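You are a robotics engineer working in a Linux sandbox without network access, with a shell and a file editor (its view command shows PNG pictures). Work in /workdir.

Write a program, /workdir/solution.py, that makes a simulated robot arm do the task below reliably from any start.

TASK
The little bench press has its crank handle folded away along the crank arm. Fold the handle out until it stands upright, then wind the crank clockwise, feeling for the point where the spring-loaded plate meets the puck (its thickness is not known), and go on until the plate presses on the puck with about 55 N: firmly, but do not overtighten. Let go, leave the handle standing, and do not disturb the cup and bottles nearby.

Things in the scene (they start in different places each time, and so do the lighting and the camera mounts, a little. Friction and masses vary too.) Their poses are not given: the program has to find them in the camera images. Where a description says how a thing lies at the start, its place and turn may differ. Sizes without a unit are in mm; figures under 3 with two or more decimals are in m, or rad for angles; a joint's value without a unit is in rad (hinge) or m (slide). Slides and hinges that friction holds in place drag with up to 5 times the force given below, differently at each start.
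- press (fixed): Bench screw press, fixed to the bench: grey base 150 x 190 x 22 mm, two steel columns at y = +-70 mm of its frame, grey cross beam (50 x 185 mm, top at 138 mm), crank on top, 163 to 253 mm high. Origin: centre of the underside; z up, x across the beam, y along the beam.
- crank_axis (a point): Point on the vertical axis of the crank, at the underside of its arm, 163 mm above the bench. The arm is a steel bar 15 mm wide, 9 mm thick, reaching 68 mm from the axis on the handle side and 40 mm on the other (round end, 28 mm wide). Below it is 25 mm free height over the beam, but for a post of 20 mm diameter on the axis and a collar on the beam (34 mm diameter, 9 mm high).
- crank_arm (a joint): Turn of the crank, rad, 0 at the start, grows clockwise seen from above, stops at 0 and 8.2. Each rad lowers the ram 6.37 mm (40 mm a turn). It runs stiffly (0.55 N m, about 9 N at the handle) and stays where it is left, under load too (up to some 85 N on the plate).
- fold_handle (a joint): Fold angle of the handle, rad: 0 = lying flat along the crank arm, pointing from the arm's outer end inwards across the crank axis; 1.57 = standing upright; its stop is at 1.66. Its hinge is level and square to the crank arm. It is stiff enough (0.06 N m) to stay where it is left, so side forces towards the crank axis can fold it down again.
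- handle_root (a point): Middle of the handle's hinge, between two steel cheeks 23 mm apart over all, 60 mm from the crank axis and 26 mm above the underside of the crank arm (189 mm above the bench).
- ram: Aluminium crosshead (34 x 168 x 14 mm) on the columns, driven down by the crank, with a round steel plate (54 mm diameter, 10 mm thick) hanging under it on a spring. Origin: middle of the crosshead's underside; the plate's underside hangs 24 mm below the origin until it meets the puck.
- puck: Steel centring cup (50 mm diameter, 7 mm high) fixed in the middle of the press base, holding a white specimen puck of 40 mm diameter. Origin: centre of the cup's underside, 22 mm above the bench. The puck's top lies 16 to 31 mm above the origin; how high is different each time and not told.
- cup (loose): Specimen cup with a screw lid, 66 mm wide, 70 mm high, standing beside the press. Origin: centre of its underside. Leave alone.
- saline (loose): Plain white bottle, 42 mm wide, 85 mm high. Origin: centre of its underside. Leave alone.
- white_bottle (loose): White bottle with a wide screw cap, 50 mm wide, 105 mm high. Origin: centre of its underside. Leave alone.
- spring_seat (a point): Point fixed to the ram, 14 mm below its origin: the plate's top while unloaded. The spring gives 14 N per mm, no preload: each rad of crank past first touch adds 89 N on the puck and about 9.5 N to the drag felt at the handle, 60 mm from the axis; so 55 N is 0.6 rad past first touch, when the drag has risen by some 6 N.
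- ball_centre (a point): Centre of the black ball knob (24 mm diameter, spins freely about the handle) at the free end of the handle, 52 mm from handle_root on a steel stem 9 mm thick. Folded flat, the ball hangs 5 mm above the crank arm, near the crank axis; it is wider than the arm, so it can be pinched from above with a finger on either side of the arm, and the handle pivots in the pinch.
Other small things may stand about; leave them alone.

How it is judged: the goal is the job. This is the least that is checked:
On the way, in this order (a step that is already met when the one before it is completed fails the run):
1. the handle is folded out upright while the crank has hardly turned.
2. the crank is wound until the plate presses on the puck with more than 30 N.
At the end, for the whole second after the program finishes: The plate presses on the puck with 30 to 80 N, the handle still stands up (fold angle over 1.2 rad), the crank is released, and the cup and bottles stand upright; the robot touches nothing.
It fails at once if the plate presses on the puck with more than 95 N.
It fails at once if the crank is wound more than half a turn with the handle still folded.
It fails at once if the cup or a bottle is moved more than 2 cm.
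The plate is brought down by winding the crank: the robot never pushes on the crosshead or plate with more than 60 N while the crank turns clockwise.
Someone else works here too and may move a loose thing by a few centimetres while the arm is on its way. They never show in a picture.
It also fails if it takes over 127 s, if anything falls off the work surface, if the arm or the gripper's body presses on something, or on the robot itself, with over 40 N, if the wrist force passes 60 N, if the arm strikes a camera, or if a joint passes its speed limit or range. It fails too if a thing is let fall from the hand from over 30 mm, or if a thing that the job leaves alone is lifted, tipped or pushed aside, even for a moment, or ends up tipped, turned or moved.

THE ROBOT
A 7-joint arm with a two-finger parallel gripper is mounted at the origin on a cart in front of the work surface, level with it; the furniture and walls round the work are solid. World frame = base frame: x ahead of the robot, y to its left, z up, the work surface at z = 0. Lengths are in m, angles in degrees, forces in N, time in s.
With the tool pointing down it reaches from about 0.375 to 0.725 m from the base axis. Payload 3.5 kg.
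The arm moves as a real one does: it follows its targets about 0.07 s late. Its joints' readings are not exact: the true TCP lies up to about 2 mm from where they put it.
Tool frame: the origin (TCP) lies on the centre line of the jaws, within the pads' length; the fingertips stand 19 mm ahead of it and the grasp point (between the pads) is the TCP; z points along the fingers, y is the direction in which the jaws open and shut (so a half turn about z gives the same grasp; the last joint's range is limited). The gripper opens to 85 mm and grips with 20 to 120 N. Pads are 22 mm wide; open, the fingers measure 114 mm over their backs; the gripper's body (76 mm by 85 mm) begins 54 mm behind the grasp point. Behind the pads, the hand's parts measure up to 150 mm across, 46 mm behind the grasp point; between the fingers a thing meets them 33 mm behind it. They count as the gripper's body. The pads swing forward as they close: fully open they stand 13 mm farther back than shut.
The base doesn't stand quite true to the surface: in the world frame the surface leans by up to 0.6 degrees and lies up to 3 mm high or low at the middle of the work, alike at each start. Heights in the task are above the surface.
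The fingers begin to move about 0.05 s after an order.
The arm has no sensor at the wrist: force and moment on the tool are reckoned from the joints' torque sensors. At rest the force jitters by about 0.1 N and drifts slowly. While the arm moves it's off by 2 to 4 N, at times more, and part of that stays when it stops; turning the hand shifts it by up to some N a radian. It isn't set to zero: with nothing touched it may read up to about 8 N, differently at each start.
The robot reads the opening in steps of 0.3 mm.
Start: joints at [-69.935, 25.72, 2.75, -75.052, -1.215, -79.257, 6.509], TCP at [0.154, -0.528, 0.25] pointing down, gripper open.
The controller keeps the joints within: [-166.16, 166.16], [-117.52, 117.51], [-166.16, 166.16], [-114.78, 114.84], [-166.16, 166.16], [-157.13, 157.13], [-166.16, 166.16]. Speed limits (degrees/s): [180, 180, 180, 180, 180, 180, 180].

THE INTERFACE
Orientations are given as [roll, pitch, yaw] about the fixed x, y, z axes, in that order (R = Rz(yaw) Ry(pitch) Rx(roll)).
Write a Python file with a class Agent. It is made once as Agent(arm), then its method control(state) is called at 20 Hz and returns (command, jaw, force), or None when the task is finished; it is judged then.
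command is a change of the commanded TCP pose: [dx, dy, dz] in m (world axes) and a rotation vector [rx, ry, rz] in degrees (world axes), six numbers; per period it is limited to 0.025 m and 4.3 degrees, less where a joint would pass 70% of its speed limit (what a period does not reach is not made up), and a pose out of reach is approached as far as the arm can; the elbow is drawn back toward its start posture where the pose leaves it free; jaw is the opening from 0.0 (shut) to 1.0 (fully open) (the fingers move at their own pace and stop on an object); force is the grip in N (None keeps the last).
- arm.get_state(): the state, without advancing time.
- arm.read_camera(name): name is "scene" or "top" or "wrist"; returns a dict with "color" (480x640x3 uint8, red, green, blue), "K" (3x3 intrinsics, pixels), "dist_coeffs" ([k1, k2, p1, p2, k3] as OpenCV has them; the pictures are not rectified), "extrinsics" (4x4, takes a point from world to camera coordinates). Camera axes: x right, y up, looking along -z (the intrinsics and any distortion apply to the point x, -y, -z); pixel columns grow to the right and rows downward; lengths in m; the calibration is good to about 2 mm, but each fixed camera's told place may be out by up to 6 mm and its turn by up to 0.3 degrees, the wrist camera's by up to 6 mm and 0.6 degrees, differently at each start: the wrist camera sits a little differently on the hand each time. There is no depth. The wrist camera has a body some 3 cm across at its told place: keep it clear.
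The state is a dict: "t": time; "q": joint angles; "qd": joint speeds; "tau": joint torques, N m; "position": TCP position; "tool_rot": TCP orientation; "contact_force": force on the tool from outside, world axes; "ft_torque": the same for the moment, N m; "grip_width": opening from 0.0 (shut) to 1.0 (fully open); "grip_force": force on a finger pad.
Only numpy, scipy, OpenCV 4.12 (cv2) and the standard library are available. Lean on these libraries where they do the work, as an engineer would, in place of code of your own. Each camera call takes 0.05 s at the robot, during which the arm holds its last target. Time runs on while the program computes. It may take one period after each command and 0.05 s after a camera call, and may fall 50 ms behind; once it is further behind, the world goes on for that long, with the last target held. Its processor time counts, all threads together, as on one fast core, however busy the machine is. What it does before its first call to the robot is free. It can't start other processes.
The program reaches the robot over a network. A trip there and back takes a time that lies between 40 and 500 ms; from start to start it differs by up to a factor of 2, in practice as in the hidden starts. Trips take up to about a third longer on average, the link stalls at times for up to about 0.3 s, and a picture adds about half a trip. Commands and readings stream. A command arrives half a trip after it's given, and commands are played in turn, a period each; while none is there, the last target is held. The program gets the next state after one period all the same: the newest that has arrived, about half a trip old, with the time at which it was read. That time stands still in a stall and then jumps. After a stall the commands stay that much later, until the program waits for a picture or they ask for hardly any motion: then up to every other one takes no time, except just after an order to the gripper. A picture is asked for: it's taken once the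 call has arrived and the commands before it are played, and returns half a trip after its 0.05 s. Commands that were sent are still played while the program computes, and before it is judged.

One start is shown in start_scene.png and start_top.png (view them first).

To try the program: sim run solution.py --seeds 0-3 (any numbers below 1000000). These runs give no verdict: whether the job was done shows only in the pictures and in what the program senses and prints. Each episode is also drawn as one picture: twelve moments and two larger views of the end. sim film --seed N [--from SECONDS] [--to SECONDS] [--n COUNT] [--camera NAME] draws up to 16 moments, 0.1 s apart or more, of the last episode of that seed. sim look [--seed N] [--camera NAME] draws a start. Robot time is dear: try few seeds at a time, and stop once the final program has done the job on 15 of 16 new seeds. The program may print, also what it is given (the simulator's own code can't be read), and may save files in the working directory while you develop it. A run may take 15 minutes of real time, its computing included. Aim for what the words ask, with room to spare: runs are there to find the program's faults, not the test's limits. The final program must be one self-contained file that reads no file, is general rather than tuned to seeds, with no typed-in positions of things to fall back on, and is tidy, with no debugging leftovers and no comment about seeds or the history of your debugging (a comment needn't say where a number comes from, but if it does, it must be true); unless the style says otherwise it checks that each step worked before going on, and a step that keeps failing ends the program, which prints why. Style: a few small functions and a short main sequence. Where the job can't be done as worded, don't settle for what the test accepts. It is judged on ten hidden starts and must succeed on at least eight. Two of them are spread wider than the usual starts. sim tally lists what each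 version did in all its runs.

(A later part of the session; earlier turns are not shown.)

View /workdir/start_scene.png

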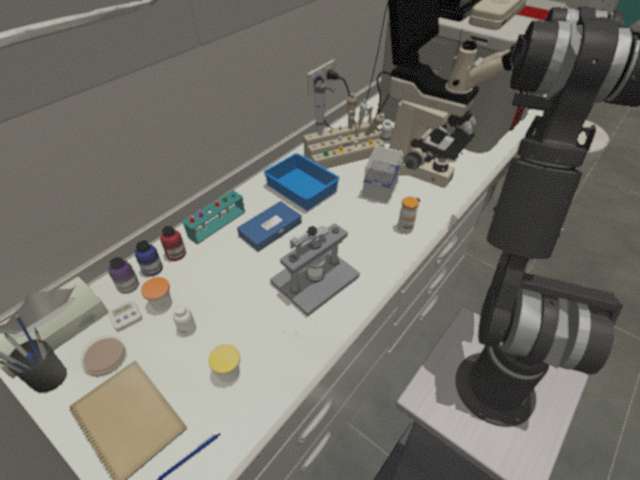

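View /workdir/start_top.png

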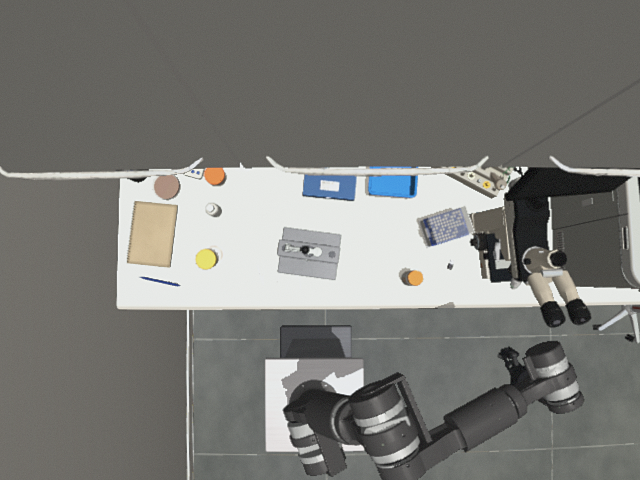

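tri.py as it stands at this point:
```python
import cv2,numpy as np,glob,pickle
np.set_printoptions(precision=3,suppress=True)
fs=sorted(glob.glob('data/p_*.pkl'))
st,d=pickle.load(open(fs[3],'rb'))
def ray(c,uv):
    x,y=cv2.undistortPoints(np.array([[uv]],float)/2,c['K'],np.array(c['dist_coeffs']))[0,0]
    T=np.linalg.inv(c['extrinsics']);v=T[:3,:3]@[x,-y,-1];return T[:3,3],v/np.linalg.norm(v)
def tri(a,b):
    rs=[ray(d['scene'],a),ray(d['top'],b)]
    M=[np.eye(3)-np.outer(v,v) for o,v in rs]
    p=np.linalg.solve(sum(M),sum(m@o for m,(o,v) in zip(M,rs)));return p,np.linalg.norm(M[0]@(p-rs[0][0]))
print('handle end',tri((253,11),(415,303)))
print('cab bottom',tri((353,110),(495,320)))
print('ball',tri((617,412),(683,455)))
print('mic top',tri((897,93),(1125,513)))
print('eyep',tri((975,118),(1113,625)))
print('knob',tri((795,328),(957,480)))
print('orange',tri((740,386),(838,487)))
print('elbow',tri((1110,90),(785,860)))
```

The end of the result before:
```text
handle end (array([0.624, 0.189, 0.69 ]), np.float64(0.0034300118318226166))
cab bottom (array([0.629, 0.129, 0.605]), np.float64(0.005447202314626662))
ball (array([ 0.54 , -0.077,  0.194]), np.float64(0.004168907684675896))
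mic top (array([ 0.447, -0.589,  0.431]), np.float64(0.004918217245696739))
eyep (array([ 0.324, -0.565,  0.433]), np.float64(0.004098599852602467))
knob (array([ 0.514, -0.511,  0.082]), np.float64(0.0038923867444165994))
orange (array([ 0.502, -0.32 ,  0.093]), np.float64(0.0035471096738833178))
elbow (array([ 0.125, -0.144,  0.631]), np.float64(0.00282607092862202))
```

```bash
cd /workdir; cat > probe2.py <<'E'
import numpy as np, cv2, pickle, time
from scipy.spatial.transform import Rotation as Rot
def project(c,P):
    p=(P@c['extrinsics'][:3,:3].T+c['extrinsics'][:3,3])*[1,-1,-1]
    xy=p[...,:2]/p[...,2:]; r2=(xy**2).sum(-1,keepdims=True)
    xy=xy*(1+c['dist_coeffs'][0]*r2)
    return (xy@c['K'][:2,:2].T+c['K'][:2,2]).astype(np.float32)
def coarse(cams):
    g=np.stack(np.meshgrid(np.arange(.3,.76,.002),np.arange(-.45,.45,.002),[.189],indexing='ij'),-1)[:,:,0]
    sc=[]
    for c in cams:
        im=cv2.remap(c['color'].max(2).astype(np.float32),project(c,g),None,cv2.INTER_LINEAR)
        r=np.hypot(*np.mgrid[-12:13,-12:13])*2
        disc=(r<9)*1.;ring=((r>15)&(r<24))*1.
        a=cv2.filter2D(im,-1,disc/disc.sum());b=cv2.filter2D(im,-1,ring/ring.sum())
        sc.append((b-a)/(b+10))
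    s=sc[0]*0+np.minimum(sc[0],1)+np.minimum(cv2.dilate(sc[1],np.ones((13,13))),.5)
    i=np.unravel_index(s.argmax(),s.shape);return g[i],sc[0][i],s[i]
class Agent:
    def __init__(s, arm):
        s.arm=arm;s.gen=None;s.log=[];s.pics=[];s.tag=''
    def control(s, st):
        s.st=st
        if s.gen is None:
            s.p=np.array(st['position']);s.R=Rot.from_euler('xyz',st['tool_rot'],degrees=True);s.jaw=1.;s.gen=s.main()
        s.log.append(dict(st,cmd=s.p.copy(),tag=s.tag))
        return next(s.gen,None)
    def step(s,p,R=None):
        R=s.R if R is None else R
        c=np.r_[p-s.p,(R*s.R.inv()).as_rotvec(degrees=True)];s.p=np.array(p);s.R=R
        return c,s.jaw,40
    def move(s,p,yaw=None,v=.2):
        p0,R0=s.p,s.R;p=np.array(p)
        R=R0 if yaw is None else Rot.from_euler('xyz',[180,0,yaw],degrees=True)
        w=(R*R0.inv()).as_rotvec()
        n=int(max(np.linalg.norm(p-p0)/v,np.linalg.norm(w)/.9,.3)*20)+1
        for k in range(1,n+1):
            a=.5-.5*np.cos(np.pi*k/n)
            yield s.step(p0+a*(p-p0),Rot.from_rotvec(a*w)*R0)
    def hold(s,T):
        for _ in range(int(T*20)): yield s.step(s.p)
    def pic(s,*ns):
        yield from s.hold(.5)
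        for n in ns: s.pics.append((n,s.arm.read_camera(n),s.arm.get_state()))
        st=s.pics[-1][2];print(st['t'],s.p,st['position'],st['tool_rot'],st['q'])
    def main(s):
        np.set_printoptions(precision=4, suppress=True,linewidth=200)
        b,*r=coarse([s.arm.read_camera(n) for n in('top','scene')]);print(b,r)
        yield from s.move([.19,-.37,.30],-60)
        yield from s.move([.39,-.15,.30],-20)
        yield from s.move([min(b[0]-.04,.5),b[1],.29],0)
        yield from s.pic('wrist','scene','top')
        yield from s.move([b[0],b[1],.24],0)
        yield from s.pic('wrist')
        yield from s.move(s.p,90)
        yield from s.pic('wrist')
        yield from s.move(s.p,0)
        yield from s.move(s.p,-90)
        yield from s.pic('wrist','scene','top')
        c=np.array([min(b[0],.48),b[1],.25])
        yield from s.move(c+[0,.06,0])
        yield from s.hold(1)
        a=0
        for w,n in((.6,7),(.6,0)):
            s.tag='c'
            for k in range(int(2*2*np.pi/w*20) if n else 0):
                a+=w/20
                yield s.step(c+.06*np.array([np.sin(a),np.cos(a),0]))
        s.tag=''
        yield from s.hold(1.5)
        pickle.dump((b,c,s.log,s.pics),open('data/q_%d_%d.pkl'%(b[0]*1000,b[1]*1000),'wb'))
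E
python3 -c "
from probe2 import *
import glob
for f in sorted(glob.glob('data/p_*')):
    st,d=pickle.load(open(f,'rb'));print(coarse([d['top'],d['scene']]))"
sim run probe2.py --seeds 1-2
```

```text
(array([0.44 , 0.116, 0.189]), np.float32(0.685947), np.float32(1.185947))
(array([ 0.548, -0.172,  0.189]), np.float32(0.67549074), np.float32(1.1754907))
(array([0.502, 0.058, 0.189]), np.float32(0.6674499), np.float32(1.16745))
(array([ 0.544, -0.074,  0.189]), np.float32(0.6929934), np.float32(1.1790397))
(array([0.526, 0.012, 0.189]), np.float32(0.71807873), np.float32(1.2180787))
(array([0.468, 0.174, 0.189]), np.float32(0.7103081), np.float32(1.2103081))
seed 1: ran (42.41 s)
  peaks (forces smoothed over 0.04 s; joint_speed as a share of its limit): {'wrist_N': 3.69, 'joint_speed': 0.46}
  printed:
    [0.44  0.116 0.189] [np.float32(0.68590903), np.float32(1.185909)]
    6.8667 [0.4   0.116 0.29 ] [0.397  0.1144 0.2912] [179.7502  -0.1304  -0.1487] [  7.0863   3.2857  18.0553 -97.6292  -1.3227 -79.2381  25.5092]
    8.3083 [0.44  0.116 0.24 ] [0.437  0.115  0.2413] [179.7497  -0.1573  -0.0702] [ 11.3123  11.0273  12.4586 -96.6055  -2.7849 -72.5962  24.4496]
    11.175 [0.44  0.116 0.24 ] [0.437  0.1145 0.2412] [179.7511  -0.1236  89.8602] [ 13.8046  11.4066   9.187  -96.0868  -1.881  -72.3805 -66.4865]
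    17.0 [0.44  0.116 0.24 ] [0.437  0.1144 0.2412] [179.7461  -0.1257 -90.1625] [ 30.6472  16.0102 -11.4357 -91.3369   3.2399 -73.2621 108.8569]
seed 2: ran (43.26 s)
  peaks (forces smoothed over 0.04 s; joint_speed as a share of its limit): {'wrist_N': 4.18, 'joint_speed': 0.45}
  printed:
    [0.502 0.058 0.189] [np.float32(0.6672274), np.float32(1.1672274)]
    7.0583 [0.462 0.058 0.29 ] [0.459  0.0563 0.2912] [179.7467  -0.1224  -0.1775] [ -0.8378  10.0748  17.6535 -89.8763  -3.3651 -80.4861  17.2916]
    8.7 [0.502 0.058 0.24 ] [0.4989 0.0573 0.2413] [179.7494  -0.1303  -0.0466] [  2.9396  17.6064  13.0517 -88.0213  -4.3457 -74.7829  16.5844]
    11.6417 [0.502 0.058 0.24 ] [0.4991 0.0566 0.2413] [179.7187  -0.1326  89.8725] [  2.4893  17.4506  13.2383 -88.1814  -4.0301 -74.534  -73.6789]
    17.7333 [0.502 0.058 0.24 ] [0.499  0.0564 0.2412] [179.7474  -0.1252 -90.1658] [ 20.6472  22.8568 -11.3009 -82.1847   4.4257 -75.6702  99.261 ]
seed 1 drawn, picture: /workdir/pics/film_8_1.png
seed 2 drawn, picture: /workdir/pics/film_8_2.png
2 run
```

```bash
cd /workdir; ls data; python3 -c "
import pickle,glob,cv2,numpy as np
rows=[]
for f in sorted(glob.glob('data/q_*')):
    b,c,log,pics=pickle.load(open(f,'rb'))
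    w=[p[1]['color'][...,::-1] for p in pics if p[0]=='wrist']
    rows.append(np.hstack(w[:3]))
o=[p[1]['color'][...,::-1] for p in pics if p[0]!='wrist']
rows.append(np.hstack([o[0],o[2],o[3]]))
cv2.imwrite('m.png',np.vstack(rows))
"; python3 -c "import matplotlib; print(matplotlib.__version__)"
```

View /workdir/m.png

View /workdir/pics/film_8_2.png

```text
p_17992189039.pkl
p_17992189040.pkl
p_17992189043.pkl
p_17992189051.pkl
p_17992189114.pkl
p_17992189116.pkl
q_440_116.pkl
q_502_58.pkl
Traceback (most recent call last):
  File "<string>", line 1, in <module>
    import matplotlib; print(matplotlib.__version__)
    ^^^^^^^^^^^^^^^^^
ModuleNotFoundError: No module named 'matplotlib'
```

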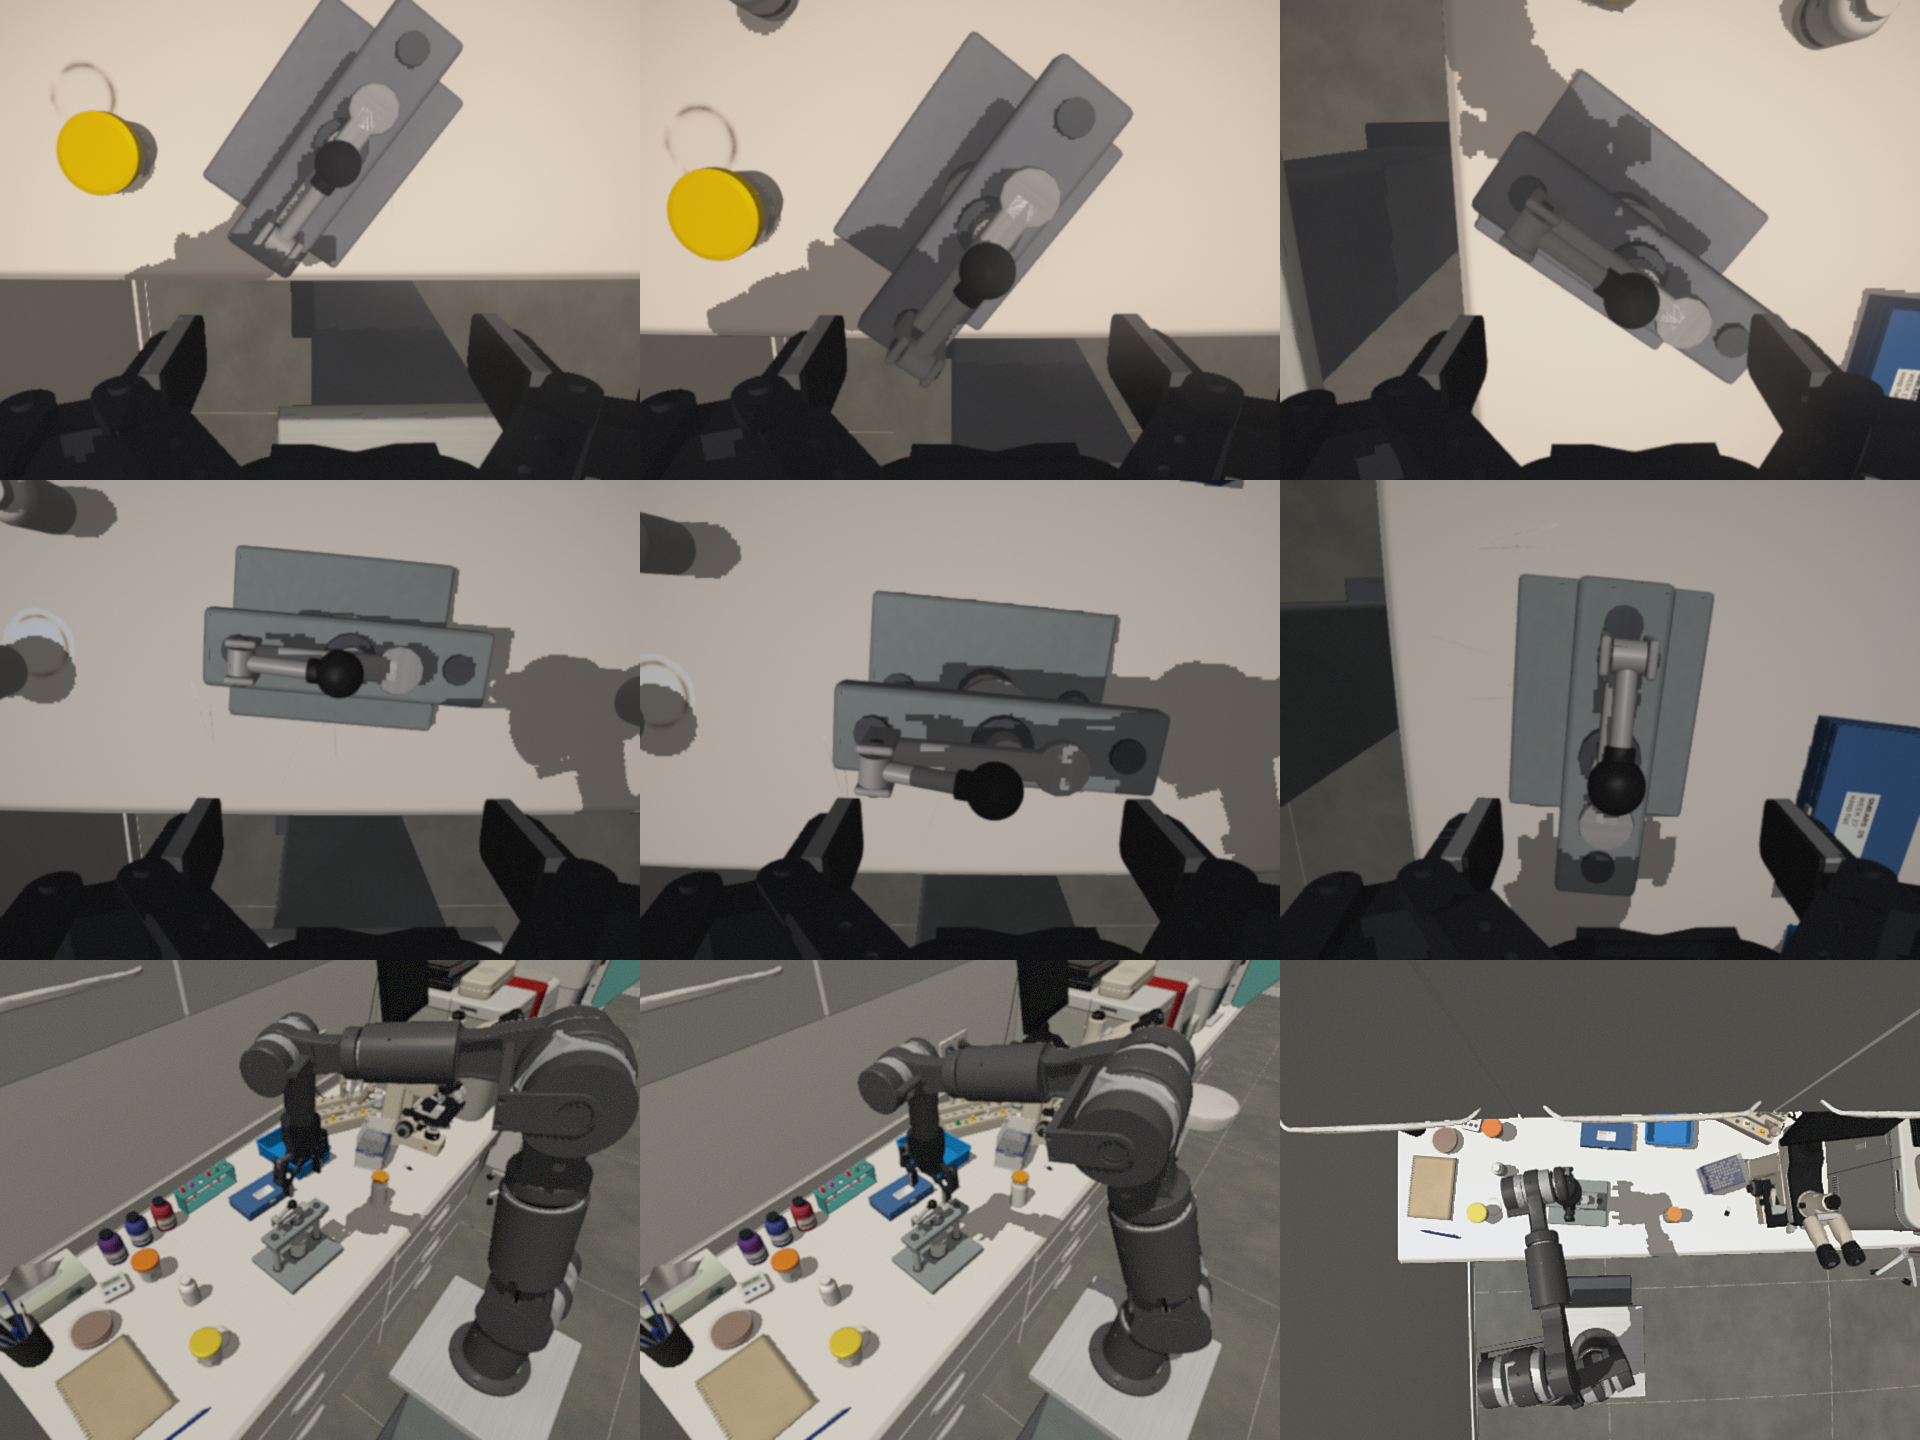

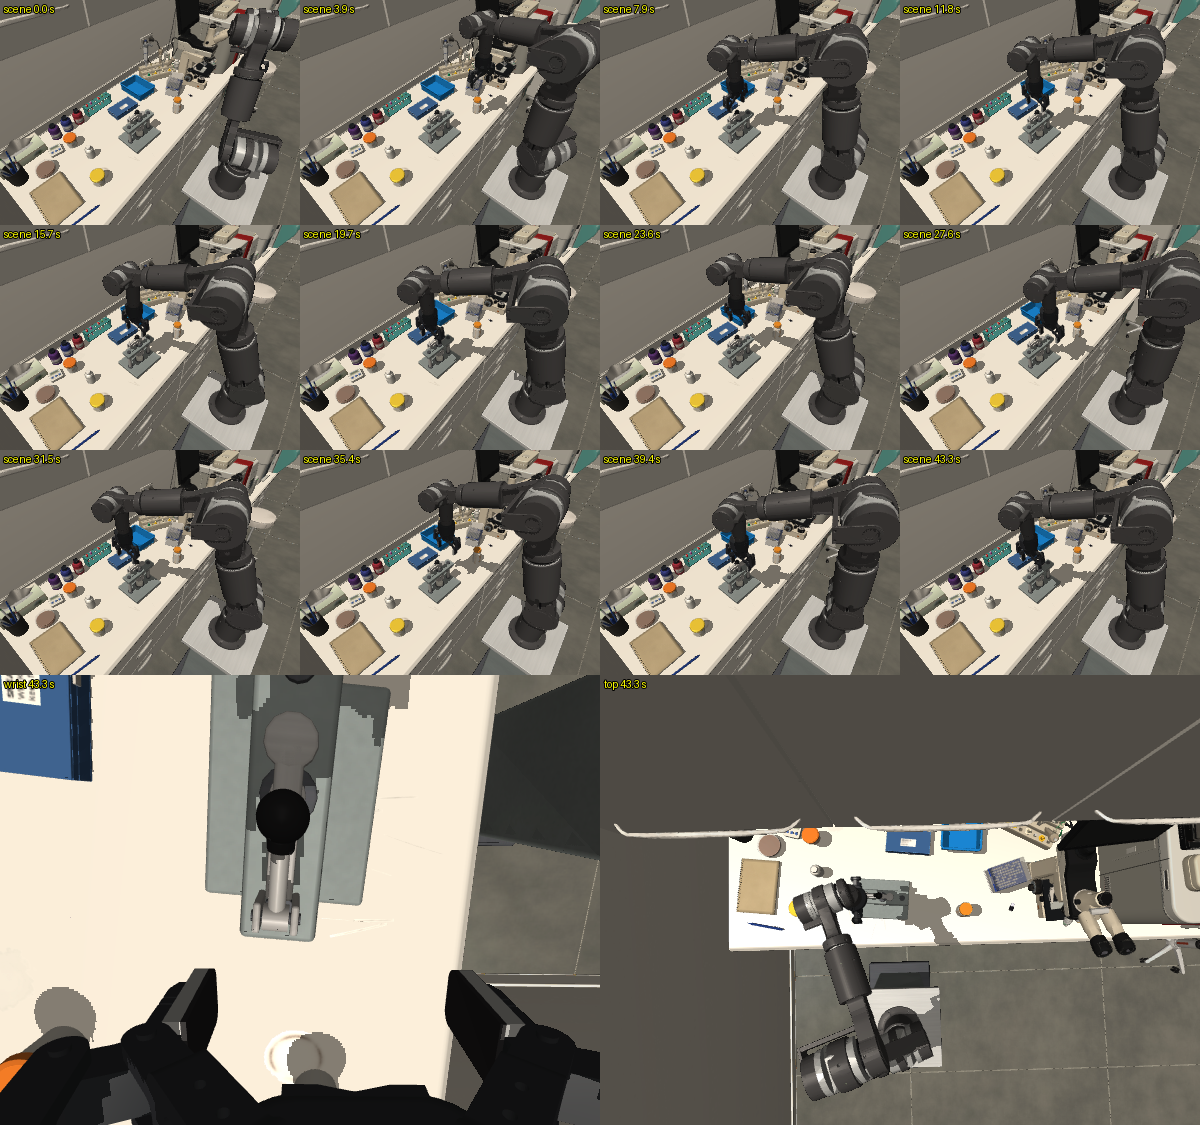

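```bash
cd /workdir; cat > plot.py <<'E'
import cv2,numpy as np
COL=[(0,0,220),(0,150,0),(220,0,0),(0,150,220),(180,0,180),(150,150,0),(0,0,0)]
def panel(series,title='',W=900,H=280,yl=None):
    im=np.full((H,W,3),255,np.uint8)
    xs=np.concatenate([s[0] for s in series]);ys=np.concatenate([s[1] for s in series])
    x0,x1=xs.min(),xs.max();y0,y1=yl or (ys.min(),ys.max()+1e-9)
    def tk(a,b):
        s=10**np.floor(np.log10((b-a)/4));s*=[1,2,5,10][np.searchsorted([1.5,3,7],(b-a)/6/s)]
        return np.arange(np.ceil(a/s)*s,b,s)
    X=lambda x:45+(x-x0)/(x1-x0)*(W-55);Y=lambda y:H-20-(y-y0)/(y1-y0)*(H-35)
    for t in tk(x0,x1): cv2.line(im,(int(X(t)),0),(int(X(t)),H-20),(225,)*3);cv2.putText(im,'%.3g'%t,(int(X(t))-8,H-5),0,.4,(0,0,0))
    for t in tk(y0,y1): cv2.line(im,(45,int(Y(t))),(W,int(Y(t))),(225,)*3);cv2.putText(im,'%.3g'%t,(2,int(Y(t))+4),0,.4,(0,0,0))
    for i,(x,y) in enumerate(series): cv2.polylines(im,[np.c_[X(x),Y(y)].astype(np.int32)],False,COL[i%7],1,cv2.LINE_AA)
    cv2.putText(im,title,(60,12),0,.45,(0,0,0));return im
def cols(x,Y): return [(x,y) for y in np.array(Y).T]
E
cat > an.py <<'E'
from plot import *
import pickle,glob
from scipy.optimize import least_squares
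from scipy.spatial.transform import Rotation as Rot
np.set_printoptions(precision=4,suppress=True)
C=[];Q=[];P=[]
for f in sorted(glob.glob('data/q_*')):
    b,c,log,pics=pickle.load(open(f,'rb'))
    Q+=[l['q'] for l in log[::10]];P+=[l['position'] for l in log[::10]]
    L=[l for l in log if l['t']>16];g=lambda k:np.array([l[k] for l in L]);t=g('t')
    C.append(np.vstack([panel(cols(t,g('contact_force')),'F'),panel(cols(t,g('ft_torque')),'M'),panel(cols(t,g('qd')),'qd'),panel(cols(t,g('tau')-g('tau').mean(0)),'tau')]))
cv2.imwrite('m.png',np.hstack(C))
def fk(q,x):
    p=np.zeros(3);R=np.eye(3);out=[]
    offs=[[0,0,0],[0,0,x[0]],[0,0,0],[x[4],0,x[1]],[x[5],0,0],[0,0,x[2]],[0,0,0]]
    for a,o,ax in zip(q,offs,[(0,0,1),(0,1,0),(0,0,1),(0,-1,0),(0,0,1),(0,-1,0),(0,0,1)]):
        p=p+R@o;R=R@Rot.from_rotvec(np.radians(a)*np.array(ax)).as_matrix()
    return p+R@[0,0,x[3]]
r=least_squares(lambda x:np.ravel([fk(q,x)-p for q,p in zip(Q,P)]),[.3,.4,.4,.3,0,0]);print(r.x,abs(r.fun).max())
E
python3 an.py
```

View /workdir/m.png

```text
[5.7211 0.4111 0.4016 5.6982 0.0029 0.0658] 0.08091470837374196
```

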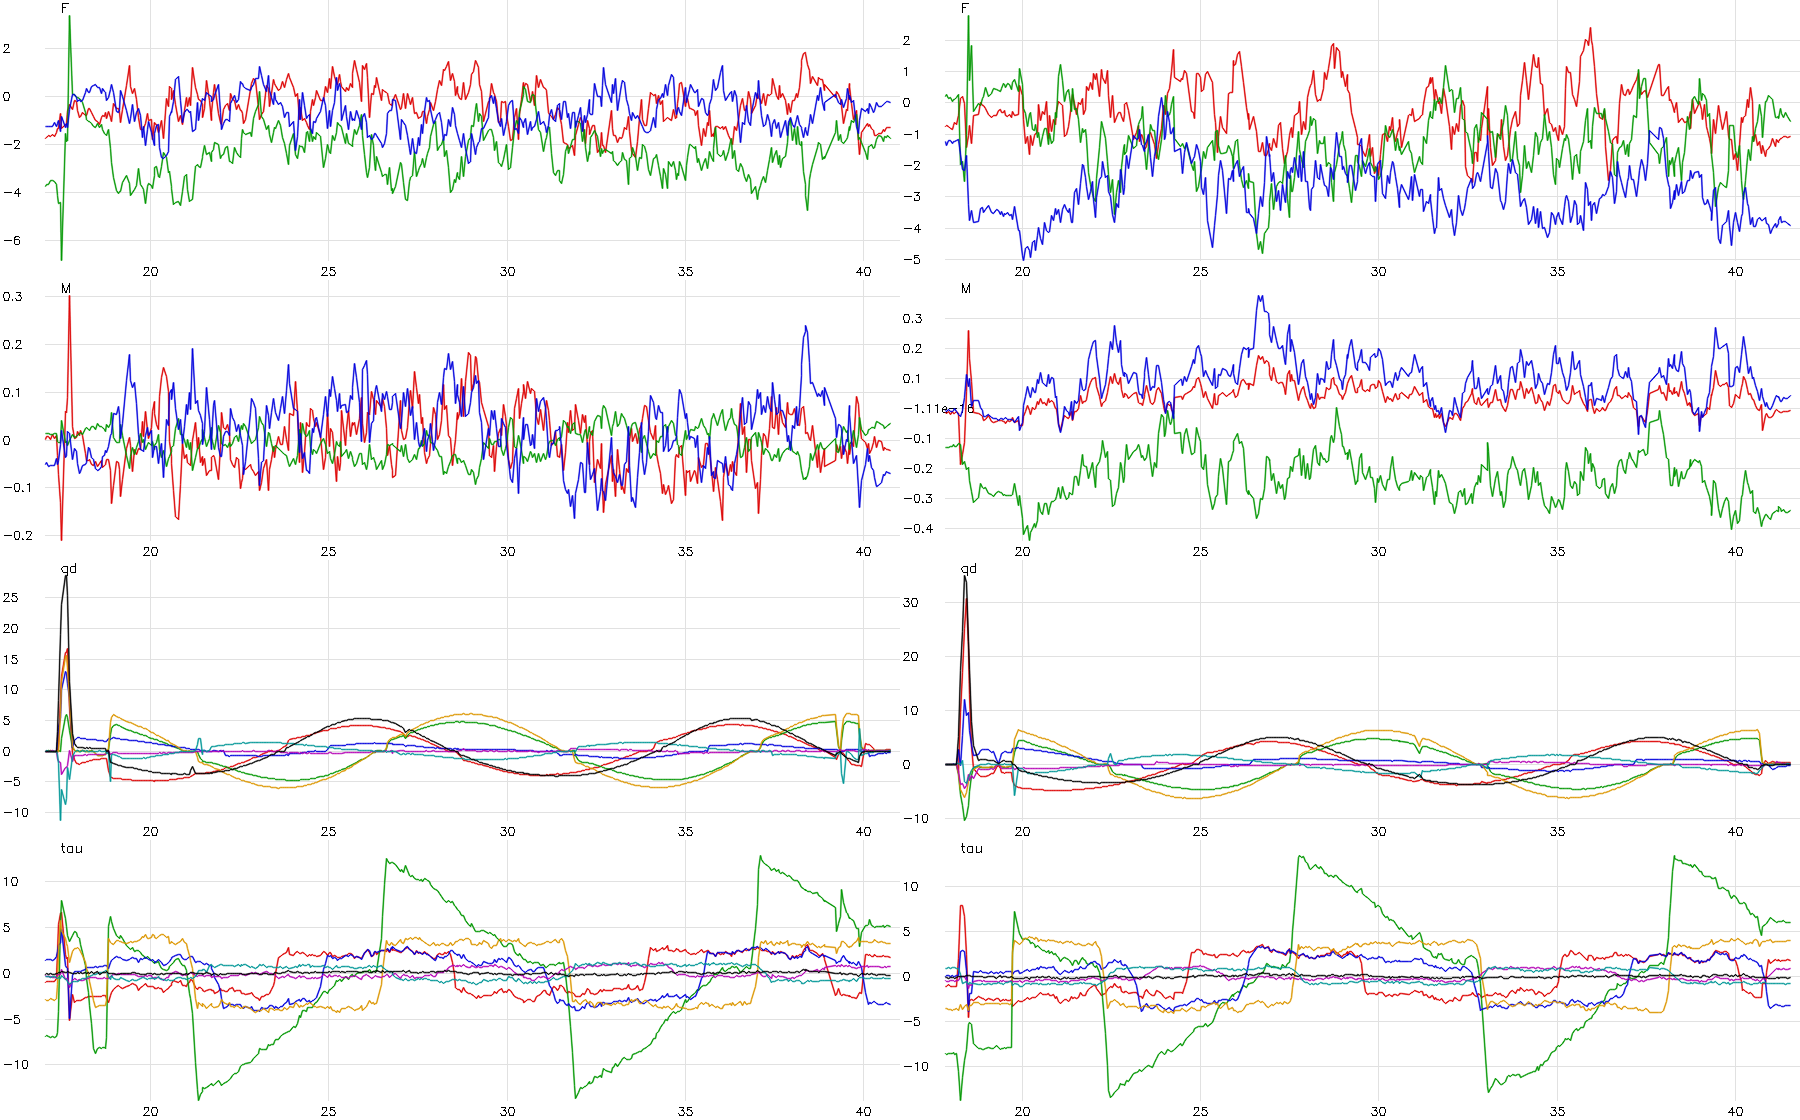

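```bash
cd /workdir; cat > an2.py <<'E'
import pickle,glob,numpy as np,itertools
from scipy.spatial.transform import Rotation as Rot
np.set_printoptions(precision=4,suppress=True,linewidth=150)
Q=[];P=[];RR=[]
for f in sorted(glob.glob('data/q_*')):
    b,c,log,pics=pickle.load(open(f,'rb'))
    Q+=[l['q'] for l in log[::10]];P+=[l['position'] for l in log[::10]];RR+=[l['tool_rot'] for l in log[::10]]
    L=[l for l in log if l['tag']=='c'];F=np.array([l['contact_force'] for l in L]);M=np.array([l['ft_torque'] for l in L])
    F-=F.mean(0);M-=M.mean(0);A=np.linalg.lstsq(F,M,rcond=None)[0];print(A.T,F.std(0),M.std(0),(M-F@A).std(0))
    print([round(float((F[k:]*F[:len(F)-k]).mean()),2) for k in (0,1,2,4,8,16,32,64,105,209)])
RR=Rot.from_euler('xyz',RR,degrees=True).as_matrix();Q=np.radians(Q)
best=[]
for s in itertools.product((1,-1),repeat=7):
    R=np.tile(np.eye(3),(len(Q),1,1));Rs=[R]
    for j in range(7):
        R=R@Rot.from_rotvec(np.outer(Q[:,j]*s[j],(0,1,0) if j%2 else (0,0,1))).as_matrix();Rs.append(R)
    D=R.transpose(0,2,1)@RR;best.append((D.std(0).sum(),s,Rs))
e,s,Rs=min(best,key=lambda x:x[0]);print(e,s)
A=np.concatenate([Rs[0][:,:,2:],Rs[1][:,:,:2],Rs[3],Rs[4][:,:,:1],Rs[5],Rs[7]],2).reshape(-1,13)
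x=np.linalg.lstsq(A,np.ravel(P),rcond=1e-5)[0];print(x,abs(A@x-np.ravel(P)).max())
E
python3 an2.py
cat >> tri.py <<'E'
b,c,log,pics=pickle.load(open('data/q_502_58.pkl','rb'))
d={p[0]:p[1] for p in pics};print(pics[-1][2]['position'])
import cv2
cv2.imwrite('m.png',np.hstack([cv2.resize(d[n]['color'][...,::-1],None,fx=2,fy=2,interpolation=cv2.INTER_CUBIC)[100:700,350:850] for n in('scene','top')]))
E
python3 tri.py >/dev/null
```

View /workdir/m.png

```text
[[-0.0002  0.0245 -0.0792]
 [-0.0244  0.      0.0225]
 [ 0.0792 -0.0243 -0.    ]] [0.8674 0.9709 0.7904] [0.0651 0.0314 0.0719] [0.0083 0.0047 0.0087]
[0.77, 0.66, 0.57, 0.45, 0.28, 0.12, 0.14, -0.07, -0.13, -0.07]
[[-0.0008 -0.0398  0.0066]
 [ 0.0391  0.      0.0757]
 [-0.0074 -0.0755 -0.0008]] [0.9489 1.0366 0.9157] [0.0428 0.0808 0.0796] [0.0055 0.0113 0.0075]
[0.94, 0.82, 0.72, 0.57, 0.34, 0.1, -0.0, -0.06, -0.15, -0.18]
5.679017522427283e-15 (1, 1, 1, -1, 1, -1, 1)
[ 0.2478  0.      0.0709  0.     -0.0679  0.4157 -0.      0.     -0.0567  0.3697 -0.     -0.      0.3017] 4.3298697960381105e-15
```

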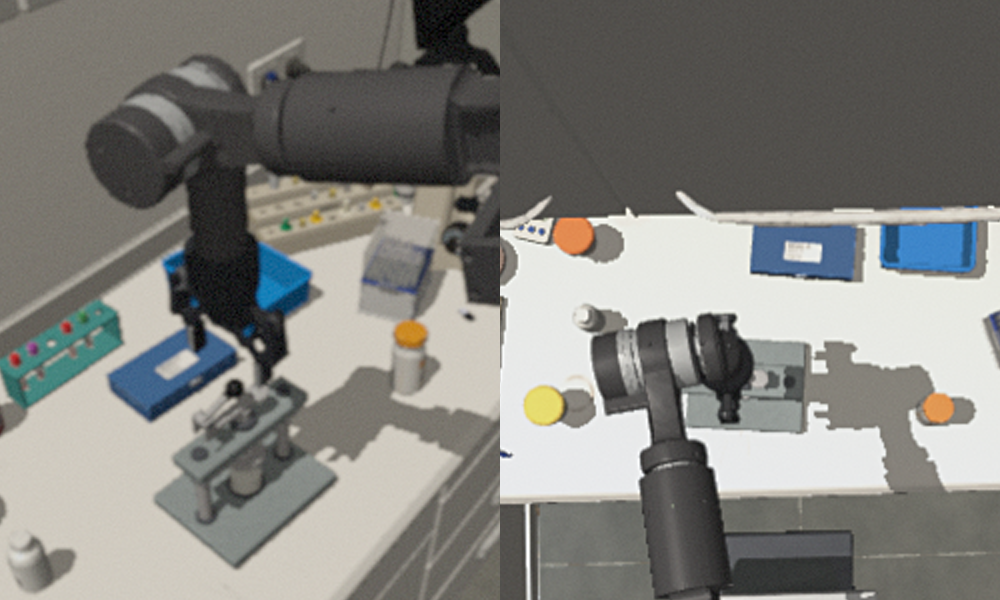

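```bash
cd /workdir; cat > solution.py <<'E'
"""Fold out the bench press's crank handle and wind until the plate presses with about 55 N."""
import cv2
import numpy as np
from scipy.optimize import least_squares
from scipy.spatial.transform import Rotation

DT = 0.05
UP = np.array([0.0, 0.0, 1.0])

HINGE_Z = 0.189            # height of the hinge, and of the ball while folded
ARM_TOP_Z = 0.172
CRANK_R = 0.060            # crank axis to hinge
HANDLE_L = 0.052           # hinge to ball centre
BALL_R = 0.012
UPRIGHT = 1.56             # fold angle to aim for, rad
CRANK_TRAVEL = 8.2         # rad
PLATE_RATE = 89.0          # N on the puck per rad past first touch
DRAG_RATE = 9.5            # N of drag at the handle per rad past first touch
TARGET_FORCE = 55.0

JAW_SPAN = 0.085
GRIP = 40.0
MAX_FORCE = 55.0
HOVER_Z = 0.245            # clears the folded crank and keeps the wrist below the wall cupboards


class Failure(Exception):
    """A step did not work; the message says why."""


def heading(angle):
    return np.array([np.cos(angle), np.sin(angle), 0.0])


def pointing_down(yaw):
    return Rotation.from_euler("xyz", [np.pi, 0.0, yaw])


# ---------------------------------------------------------------- vision

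def eye(view):
    return np.linalg.inv(view["extrinsics"])[:3, 3]


def brightness(view, points):
    """Log brightness of the picture at a two-dimensional array of world points."""
    pose = view["extrinsics"]
    local = (points.reshape(-1, 3) @ pose[:3, :3].T + pose[:3, 3]) * [1, -1, -1]
    xy = local[:, :2] / local[:, 2:]
    xy *= 1 + view["dist_coeffs"][0] * (xy ** 2).sum(1, keepdims=True)
    pixels = (xy @ view["K"][:2, :2].T + view["K"][:2, 2]).reshape(*points.shape[:2], 2)
    grey = cv2.GaussianBlur(view["color"].max(2).astype(np.float32), (0, 0), 0.7)
    return np.log(10 + cv2.remap(grey, pixels.astype(np.float32), None, cv2.INTER_LINEAR,
                                 borderMode=cv2.BORDER_REPLICATE))


def ball_contrast(patch, cell):
    """How much darker a ball-sized disc is than all sides around it, at each cell of a patch."""
    n = int(1.7 * BALL_R / cell)
    rows, cols = np.mgrid[-n:n + 1, -n:n + 1] * cell
    r, side = np.hypot(rows, cols) / BALL_R, np.round(np.arctan2(rows, cols) / (np.pi / 2)) % 4
    masks = [r < 0.8] + [(r > 1.15) & (r < 1.7) & (side == k) for k in range(4)]
    disc, *around = [cv2.filter2D(patch, -1, mask / mask.sum()) for mask in masks]
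    return np.min(around, 0) - disc


def spot_ball(top, scene):
    """Rough place of the folded ball: a black disc that both fixed cameras see at its height."""
    cell = 0.002
    grid = np.stack(np.meshgrid(np.arange(0.33, 0.73, cell), np.arange(-0.42, 0.42, cell),
                                [HINGE_Z], indexing="ij"), -1)[:, :, 0]
    above, aslant = (ball_contrast(brightness(view, grid), cell) for view in (top, scene))
    score = above + cv2.dilate(aslant, np.ones((13, 13)))
    best = np.unravel_index(score.argmax(), score.shape)
    DBG.append(("spot", above[best], score[best]))
    return grid[best] if above[best] > 0.3 else None


def measure_ball(view, guess):
    """Centre of the ball at the height of guess, from its outline in a wrist picture."""
    origin = eye(view)
    sight = (guess - origin) / np.linalg.norm(guess - origin)
    across = np.linalg.svd(sight[None])[2][1:]
    cell = 0.001
    grid = np.stack(np.mgrid[-40:41, -40:41], -1) * cell
    contrast = ball_contrast(brightness(view, guess + grid @ across), cell)[20:-20, 20:-20]
    rough = grid[20:-20, 20:-20].reshape(-1, 2)[contrast.argmax()]

    spokes = np.array([heading(a)[:2] for a in np.linspace(0, 2 * np.pi, 90, endpoint=False)])
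    radii = np.arange(0.7, 1.35, 0.01) * BALL_R
    profiles = brightness(view, guess + (rough + spokes[:, None] * radii[:, None]) @ across)
    steps = profiles[:, 6:] - profiles[:, :-6]
    outline = rough + spokes * radii[3 + steps.argmax(1), None]
    fit = least_squares(lambda c: np.linalg.norm(outline - c[:2], axis=1) - c[2],
                        [*rough, BALL_R], loss="cauchy", f_scale=0.0002)
    DBG.append(("ball", contrast.max(), fit.x[2], np.mean(abs(fit.fun) < 0.0005)))
    if np.mean(abs(fit.fun) < 0.0005) < 0.5 or abs(fit.x[2] / BALL_R - 1) > 0.15:
        return None
    ray = guess + fit.x[:2] @ across - origin
    return origin + ray * (guess[2] - origin[2]) / ray[2]


def crank_outline():
    """Edge points and their normals on the folded crank: origin at the ball, x towards the hinge."""
    edges = []
    for side in (-1, 1):
        edges += [([x, side * 0.0045, 0], [0, 1, 0]) for x in np.linspace(0.020, 0.043, 16)]
        edges += [([x, side * 0.0115, 0], [0, 1, 0]) for x in np.linspace(0.047, 0.057, 8)]
    tail = [HANDLE_L - CRANK_R - 0.026, 0, ARM_TOP_Z - HINGE_Z]
    edges += [(tail + 0.014 * heading(a), heading(a)) for a in np.linspace(1.0, 2 * np.pi - 1.0, 24)]
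    return np.array(edges).transpose(1, 0, 2)


def crank_heading(views, balls):
    """Direction from the crank axis to the hinge: where the crank's outline fits the pictures best."""
    angles = np.radians(np.arange(0, 360, 0.25))
    turns = Rotation.from_rotvec(np.outer(angles, UP)).as_matrix().transpose(0, 2, 1)
    points, normals = (part @ turns for part in crank_outline())
    score = 0
    for view, ball in zip(views, balls):
        inner, outer = (brightness(view, ball + points + d * normals) for d in (-0.0008, 0.0008))
        score = score + np.minimum(abs(outer - inner), 0.3).mean(1)
    best = angles[score.argmax()]
    rival = score[np.cos(angles - best) < np.cos(0.35)].max()
    DBG.append(("head", np.degrees(best), score.max(), rival))
    return best if score.max() > 1.15 * rival else None


def cancel_mount_error(balls, yaws):
    """The camera's mounting error turns with the hand and the ball does not: solve for the ball."""
    seen = np.array([complex(x, y) for x, y, _ in balls])
    model = np.c_[np.ones(len(yaws)), np.exp(1j * np.array(yaws))]
    fit = np.linalg.lstsq(model, seen, rcond=None)[0]
    DBG.append(("mount", fit[1] * 1000, abs(model @ fit - seen).max() * 1000))
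    if abs(model @ fit - seen).max() > 0.002:
        return None
    return np.array([fit[0].real, fit[0].imag, HINGE_Z])

DBG = []
E
cat > t1.py <<'E'
from solution import *
import solution,glob,pickle,time
np.set_printoptions(precision=4,suppress=True,linewidth=150)
for f in sorted(glob.glob('data/p_*')):
    st,d=pickle.load(open(f,'rb'));t=time.time();print(spot_ball(d['top'],d['scene']),DBG.pop(),time.time()-t)
ims=[]
for f in sorted(glob.glob('data/q_*')):
    b,c,log,pics=pickle.load(open(f,'rb'))
    V=[p[1] for p in pics if p[0]=='wrist'];Y=[np.radians(p[2]['tool_rot'][2]) for p in pics if p[0]=='wrist']
    t=time.time();B=[measure_ball(v,b) for v in V];print(B,time.time()-t)
    print(cancel_mount_error(B[1:],Y[1:]));a=crank_heading(V[1:],B[1:])
    for v,bb in zip(V,B): crank_heading([v],[bb])
    for d in DBG:print(d)
    DBG.clear();row=[]
    for v,bb in zip(V,B):
        P=bb+Rotation.from_rotvec(a*UP).apply(crank_outline()[0])
        import probe2
        im=cv2.resize(v['color'][...,::-1],None,fx=2,fy=2,interpolation=cv2.INTER_CUBIC)
        for u in probe2.project(v,np.vstack([P,bb])): cv2.circle(im,tuple((u*2+1).astype(int)),1,(0,0,255),-1)
        u=(u*2).astype(int);row.append(im[u[1]-240:u[1]+240,u[0]-240:u[0]+240])
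    ims.append(np.hstack(row))
cv2.imwrite('m.png',np.vstack(ims))
E
python3 t1.py
```

View /workdir/m.png

```text
[0.44  0.116 0.189] ('spot', np.float32(0.98985434), np.float32(1.9175684)) 0.05710887908935547
[ 0.546 -0.172  0.189] ('spot', np.float32(0.8985286), np.float32(1.6938424)) 0.051728248596191406
[0.502 0.056 0.189] ('spot', np.float32(0.8159983), np.float32(1.6871192)) 0.05339980125427246
[ 0.542 -0.074  0.189] ('spot', np.float32(0.8704181), np.float32(1.2824411)) 0.05126142501831055
[0.526 0.012 0.189] ('spot', np.float32(0.96906567), np.float32(1.6300335)) 0.0537562370300293
[0.468 0.174 0.189] ('spot', np.float32(1.0490336), np.float32(2.2643754)) 0.052553415298461914
[None, None, array([0.4406, 0.108 , 0.189 ]), array([0.4503, 0.111 , 0.189 ])] 0.10082864761352539
Traceback (most recent call last):
  File "/workdir/t1.py", line 11, in <module>
    print(cancel_mount_error(B[1:],Y[1:]));a=crank_heading(V[1:],B[1:])
          ~~~~~~~~~~~~~~~~~~^^^^^^^^^^^^^
  File "/workdir/solution.py", line 131, in cancel_mount_error
    seen = np.array([complex(x, y) for x, y, _ in balls])
                                       ^^^^^^^
TypeError: cannot unpack non-iterable NoneType object
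```

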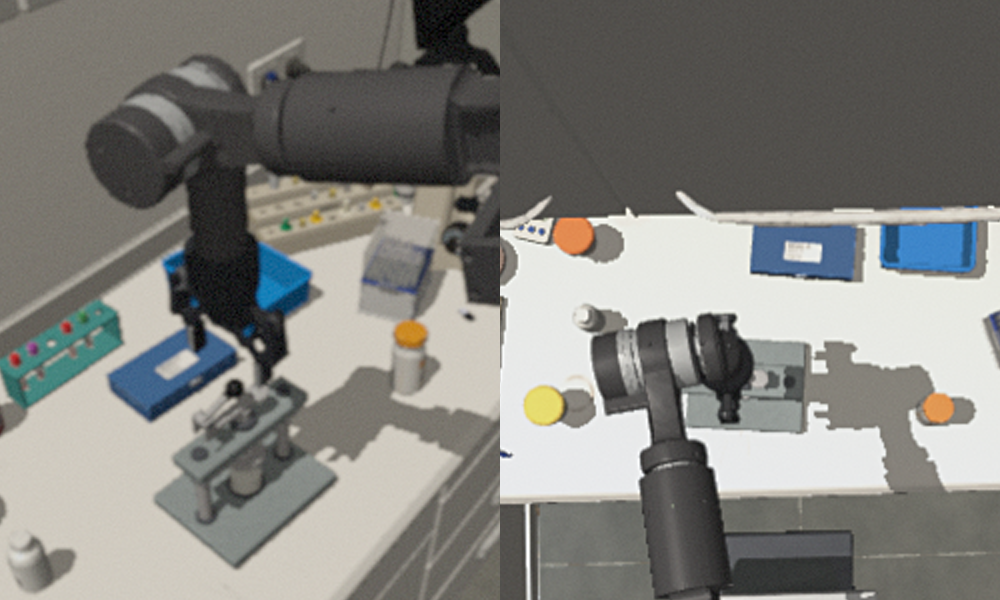

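```bash
cd /workdir; python3 - <<'E'
s=open('solution.py').read()
s=s.replace('''    masks = [r < 0.8] + [(r > 1.15) & (r < 1.7) & (side == k) for k in range(4)]
    disc, *around = [cv2.filter2D(patch, -1, mask / mask.sum()) for mask in masks]
    return np.min(around, 0) - disc''','''    masks = [r < 0.9] + [(r > 1.1) & (r < 1.5) & (side == k) for k in range(4)]
    disc, *around = [cv2.filter2D(patch, -1, mask / mask.sum()) for mask in masks]
    return (np.min(around, 0) + np.mean(around, 0)) / 2 - disc''').replace("n = int(1.7 *","n = int(1.5 *")
s=s.replace("np.mgrid[-40:41, -40:41]","np.mgrid[-48:49, -48:49]")
open('solution.py','w').write(s)
s=open('t1.py').read().replace("print(B,time","print(B,DBG,time")
open('t1.py','w').write(s)
E
python3 t1.py
```

```text
[0.44  0.118 0.189] ('spot', np.float32(0.84912014), np.float32(1.7252507)) 0.061987876892089844
[ 0.546 -0.172  0.189] ('spot', np.float32(0.7435036), np.float32(1.4267263)) 0.05636096000671387
[0.502 0.058 0.189] ('spot', np.float32(0.74499893), np.float32(1.6101964)) 0.055825233459472656
[ 0.544 -0.074  0.189] ('spot', np.float32(0.77273464), np.float32(1.1272655)) 0.055207252502441406
[0.526 0.012 0.189] ('spot', np.float32(0.8682294), np.float32(1.4430099)) 0.052538394927978516
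[0.468 0.174 0.189] ('spot', np.float32(0.89586353), np.float32(1.922646)) 0.05319404602050781
[array([0.4438, 0.1146, 0.189 ]), array([0.4439, 0.1142, 0.189 ]), array([0.4406, 0.108 , 0.189 ]), array([0.4503, 0.111 , 0.189 ])] [('ball', np.float32(0.5342612), np.float64(0.011795791297080733), np.float64(0.7444444444444445)), ('ball', np.float32(0.57080364), np.float64(0.011920488395490758), np.float64(0.7444444444444445)), ('ball', np.float32(0.67454386), np.float64(0.01164737946021001), np.float64(0.7888888888888889)), ('ball', np.float32(0.6351721), np.float64(0.011986206799464763), np.float64(0.8))] 0.09204745292663574
[0.4455 0.1094 0.189 ]
('ball', np.float32(0.5342612), np.float64(0.011795791297080733), np.float64(0.7444444444444445))
('ball', np.float32(0.57080364), np.float64(0.011920488395490758), np.float64(0.7444444444444445))
('ball', np.float32(0.67454386), np.float64(0.01164737946021001), np.float64(0.7888888888888889))
('ball', np.float32(0.6351721), np.float64(0.011986206799464763), np.float64(0.8))
('mount', np.complex128(-1.523284476006431+4.807972647294554j), np.float64(0.08067169642260788))
('head', np.float64(143.5), np.float32(0.4107288), np.float32(0.19946948))
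('head', np.float64(144.75), np.float32(0.15729326), np.float32(0.106924705))
('head', np.float64(143.0), np.float32(0.14251703), np.float32(0.09779901))
('head', np.float64(143.75000000000003), np.float32(0.13332343), np.float32(0.07608009))
('head', np.float64(143.5), np.float32(0.1425044), np.float32(0.094611235))
[array([0.4907, 0.0538, 0.189 ]), array([0.4879, 0.0536, 0.189 ]), array([0.4963, 0.0474, 0.189 ]), array([0.4944, 0.0626, 0.189 ])] [('ball', np.float32(0.8640914), np.float64(0.011995420276128243), np.float64(0.7888888888888889)), ('ball', np.float32(1.254772), np.float64(0.011912411237177454), np.float64(0.8222222222222222)), ('ball', np.float32(0.92005587), np.float64(0.012145508856963213), np.float64(0.8)), ('ball', np.float32(1.0259633), np.float64(0.012208119055510941), np.float64(0.8222222222222222))] 0.09089255332946777
[0.4954 0.0549 0.189 ]
('ball', np.float32(0.8640914), np.float64(0.011995420276128243), np.float64(0.7888888888888889))
('ball', np.float32(1.254772), np.float64(0.011912411237177454), np.float64(0.8222222222222222))
('ball', np.float32(0.92005587), np.float64(0.012145508856963213), np.float64(0.8))
('ball', np.float32(1.0259633), np.float64(0.012208119055510941), np.float64(0.8222222222222222))
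('mount', np.complex128(-7.588394816323643-1.072736927123779j), np.float64(0.22859037104508462))
('head', np.float64(84.0), np.float32(0.43770736), np.float32(0.28499413))
('head', np.float64(84.5), np.float32(0.19075081), np.float32(0.1169656))
('head', np.float64(80.75), np.float32(0.16152827), np.float32(0.110839516))
('head', np.float64(86.25), np.float32(0.18052724), np.float32(0.117593735))
('head', np.float64(84.0), np.float32(0.18267491), np.float32(0.119017296))
```

View /workdir/m.png

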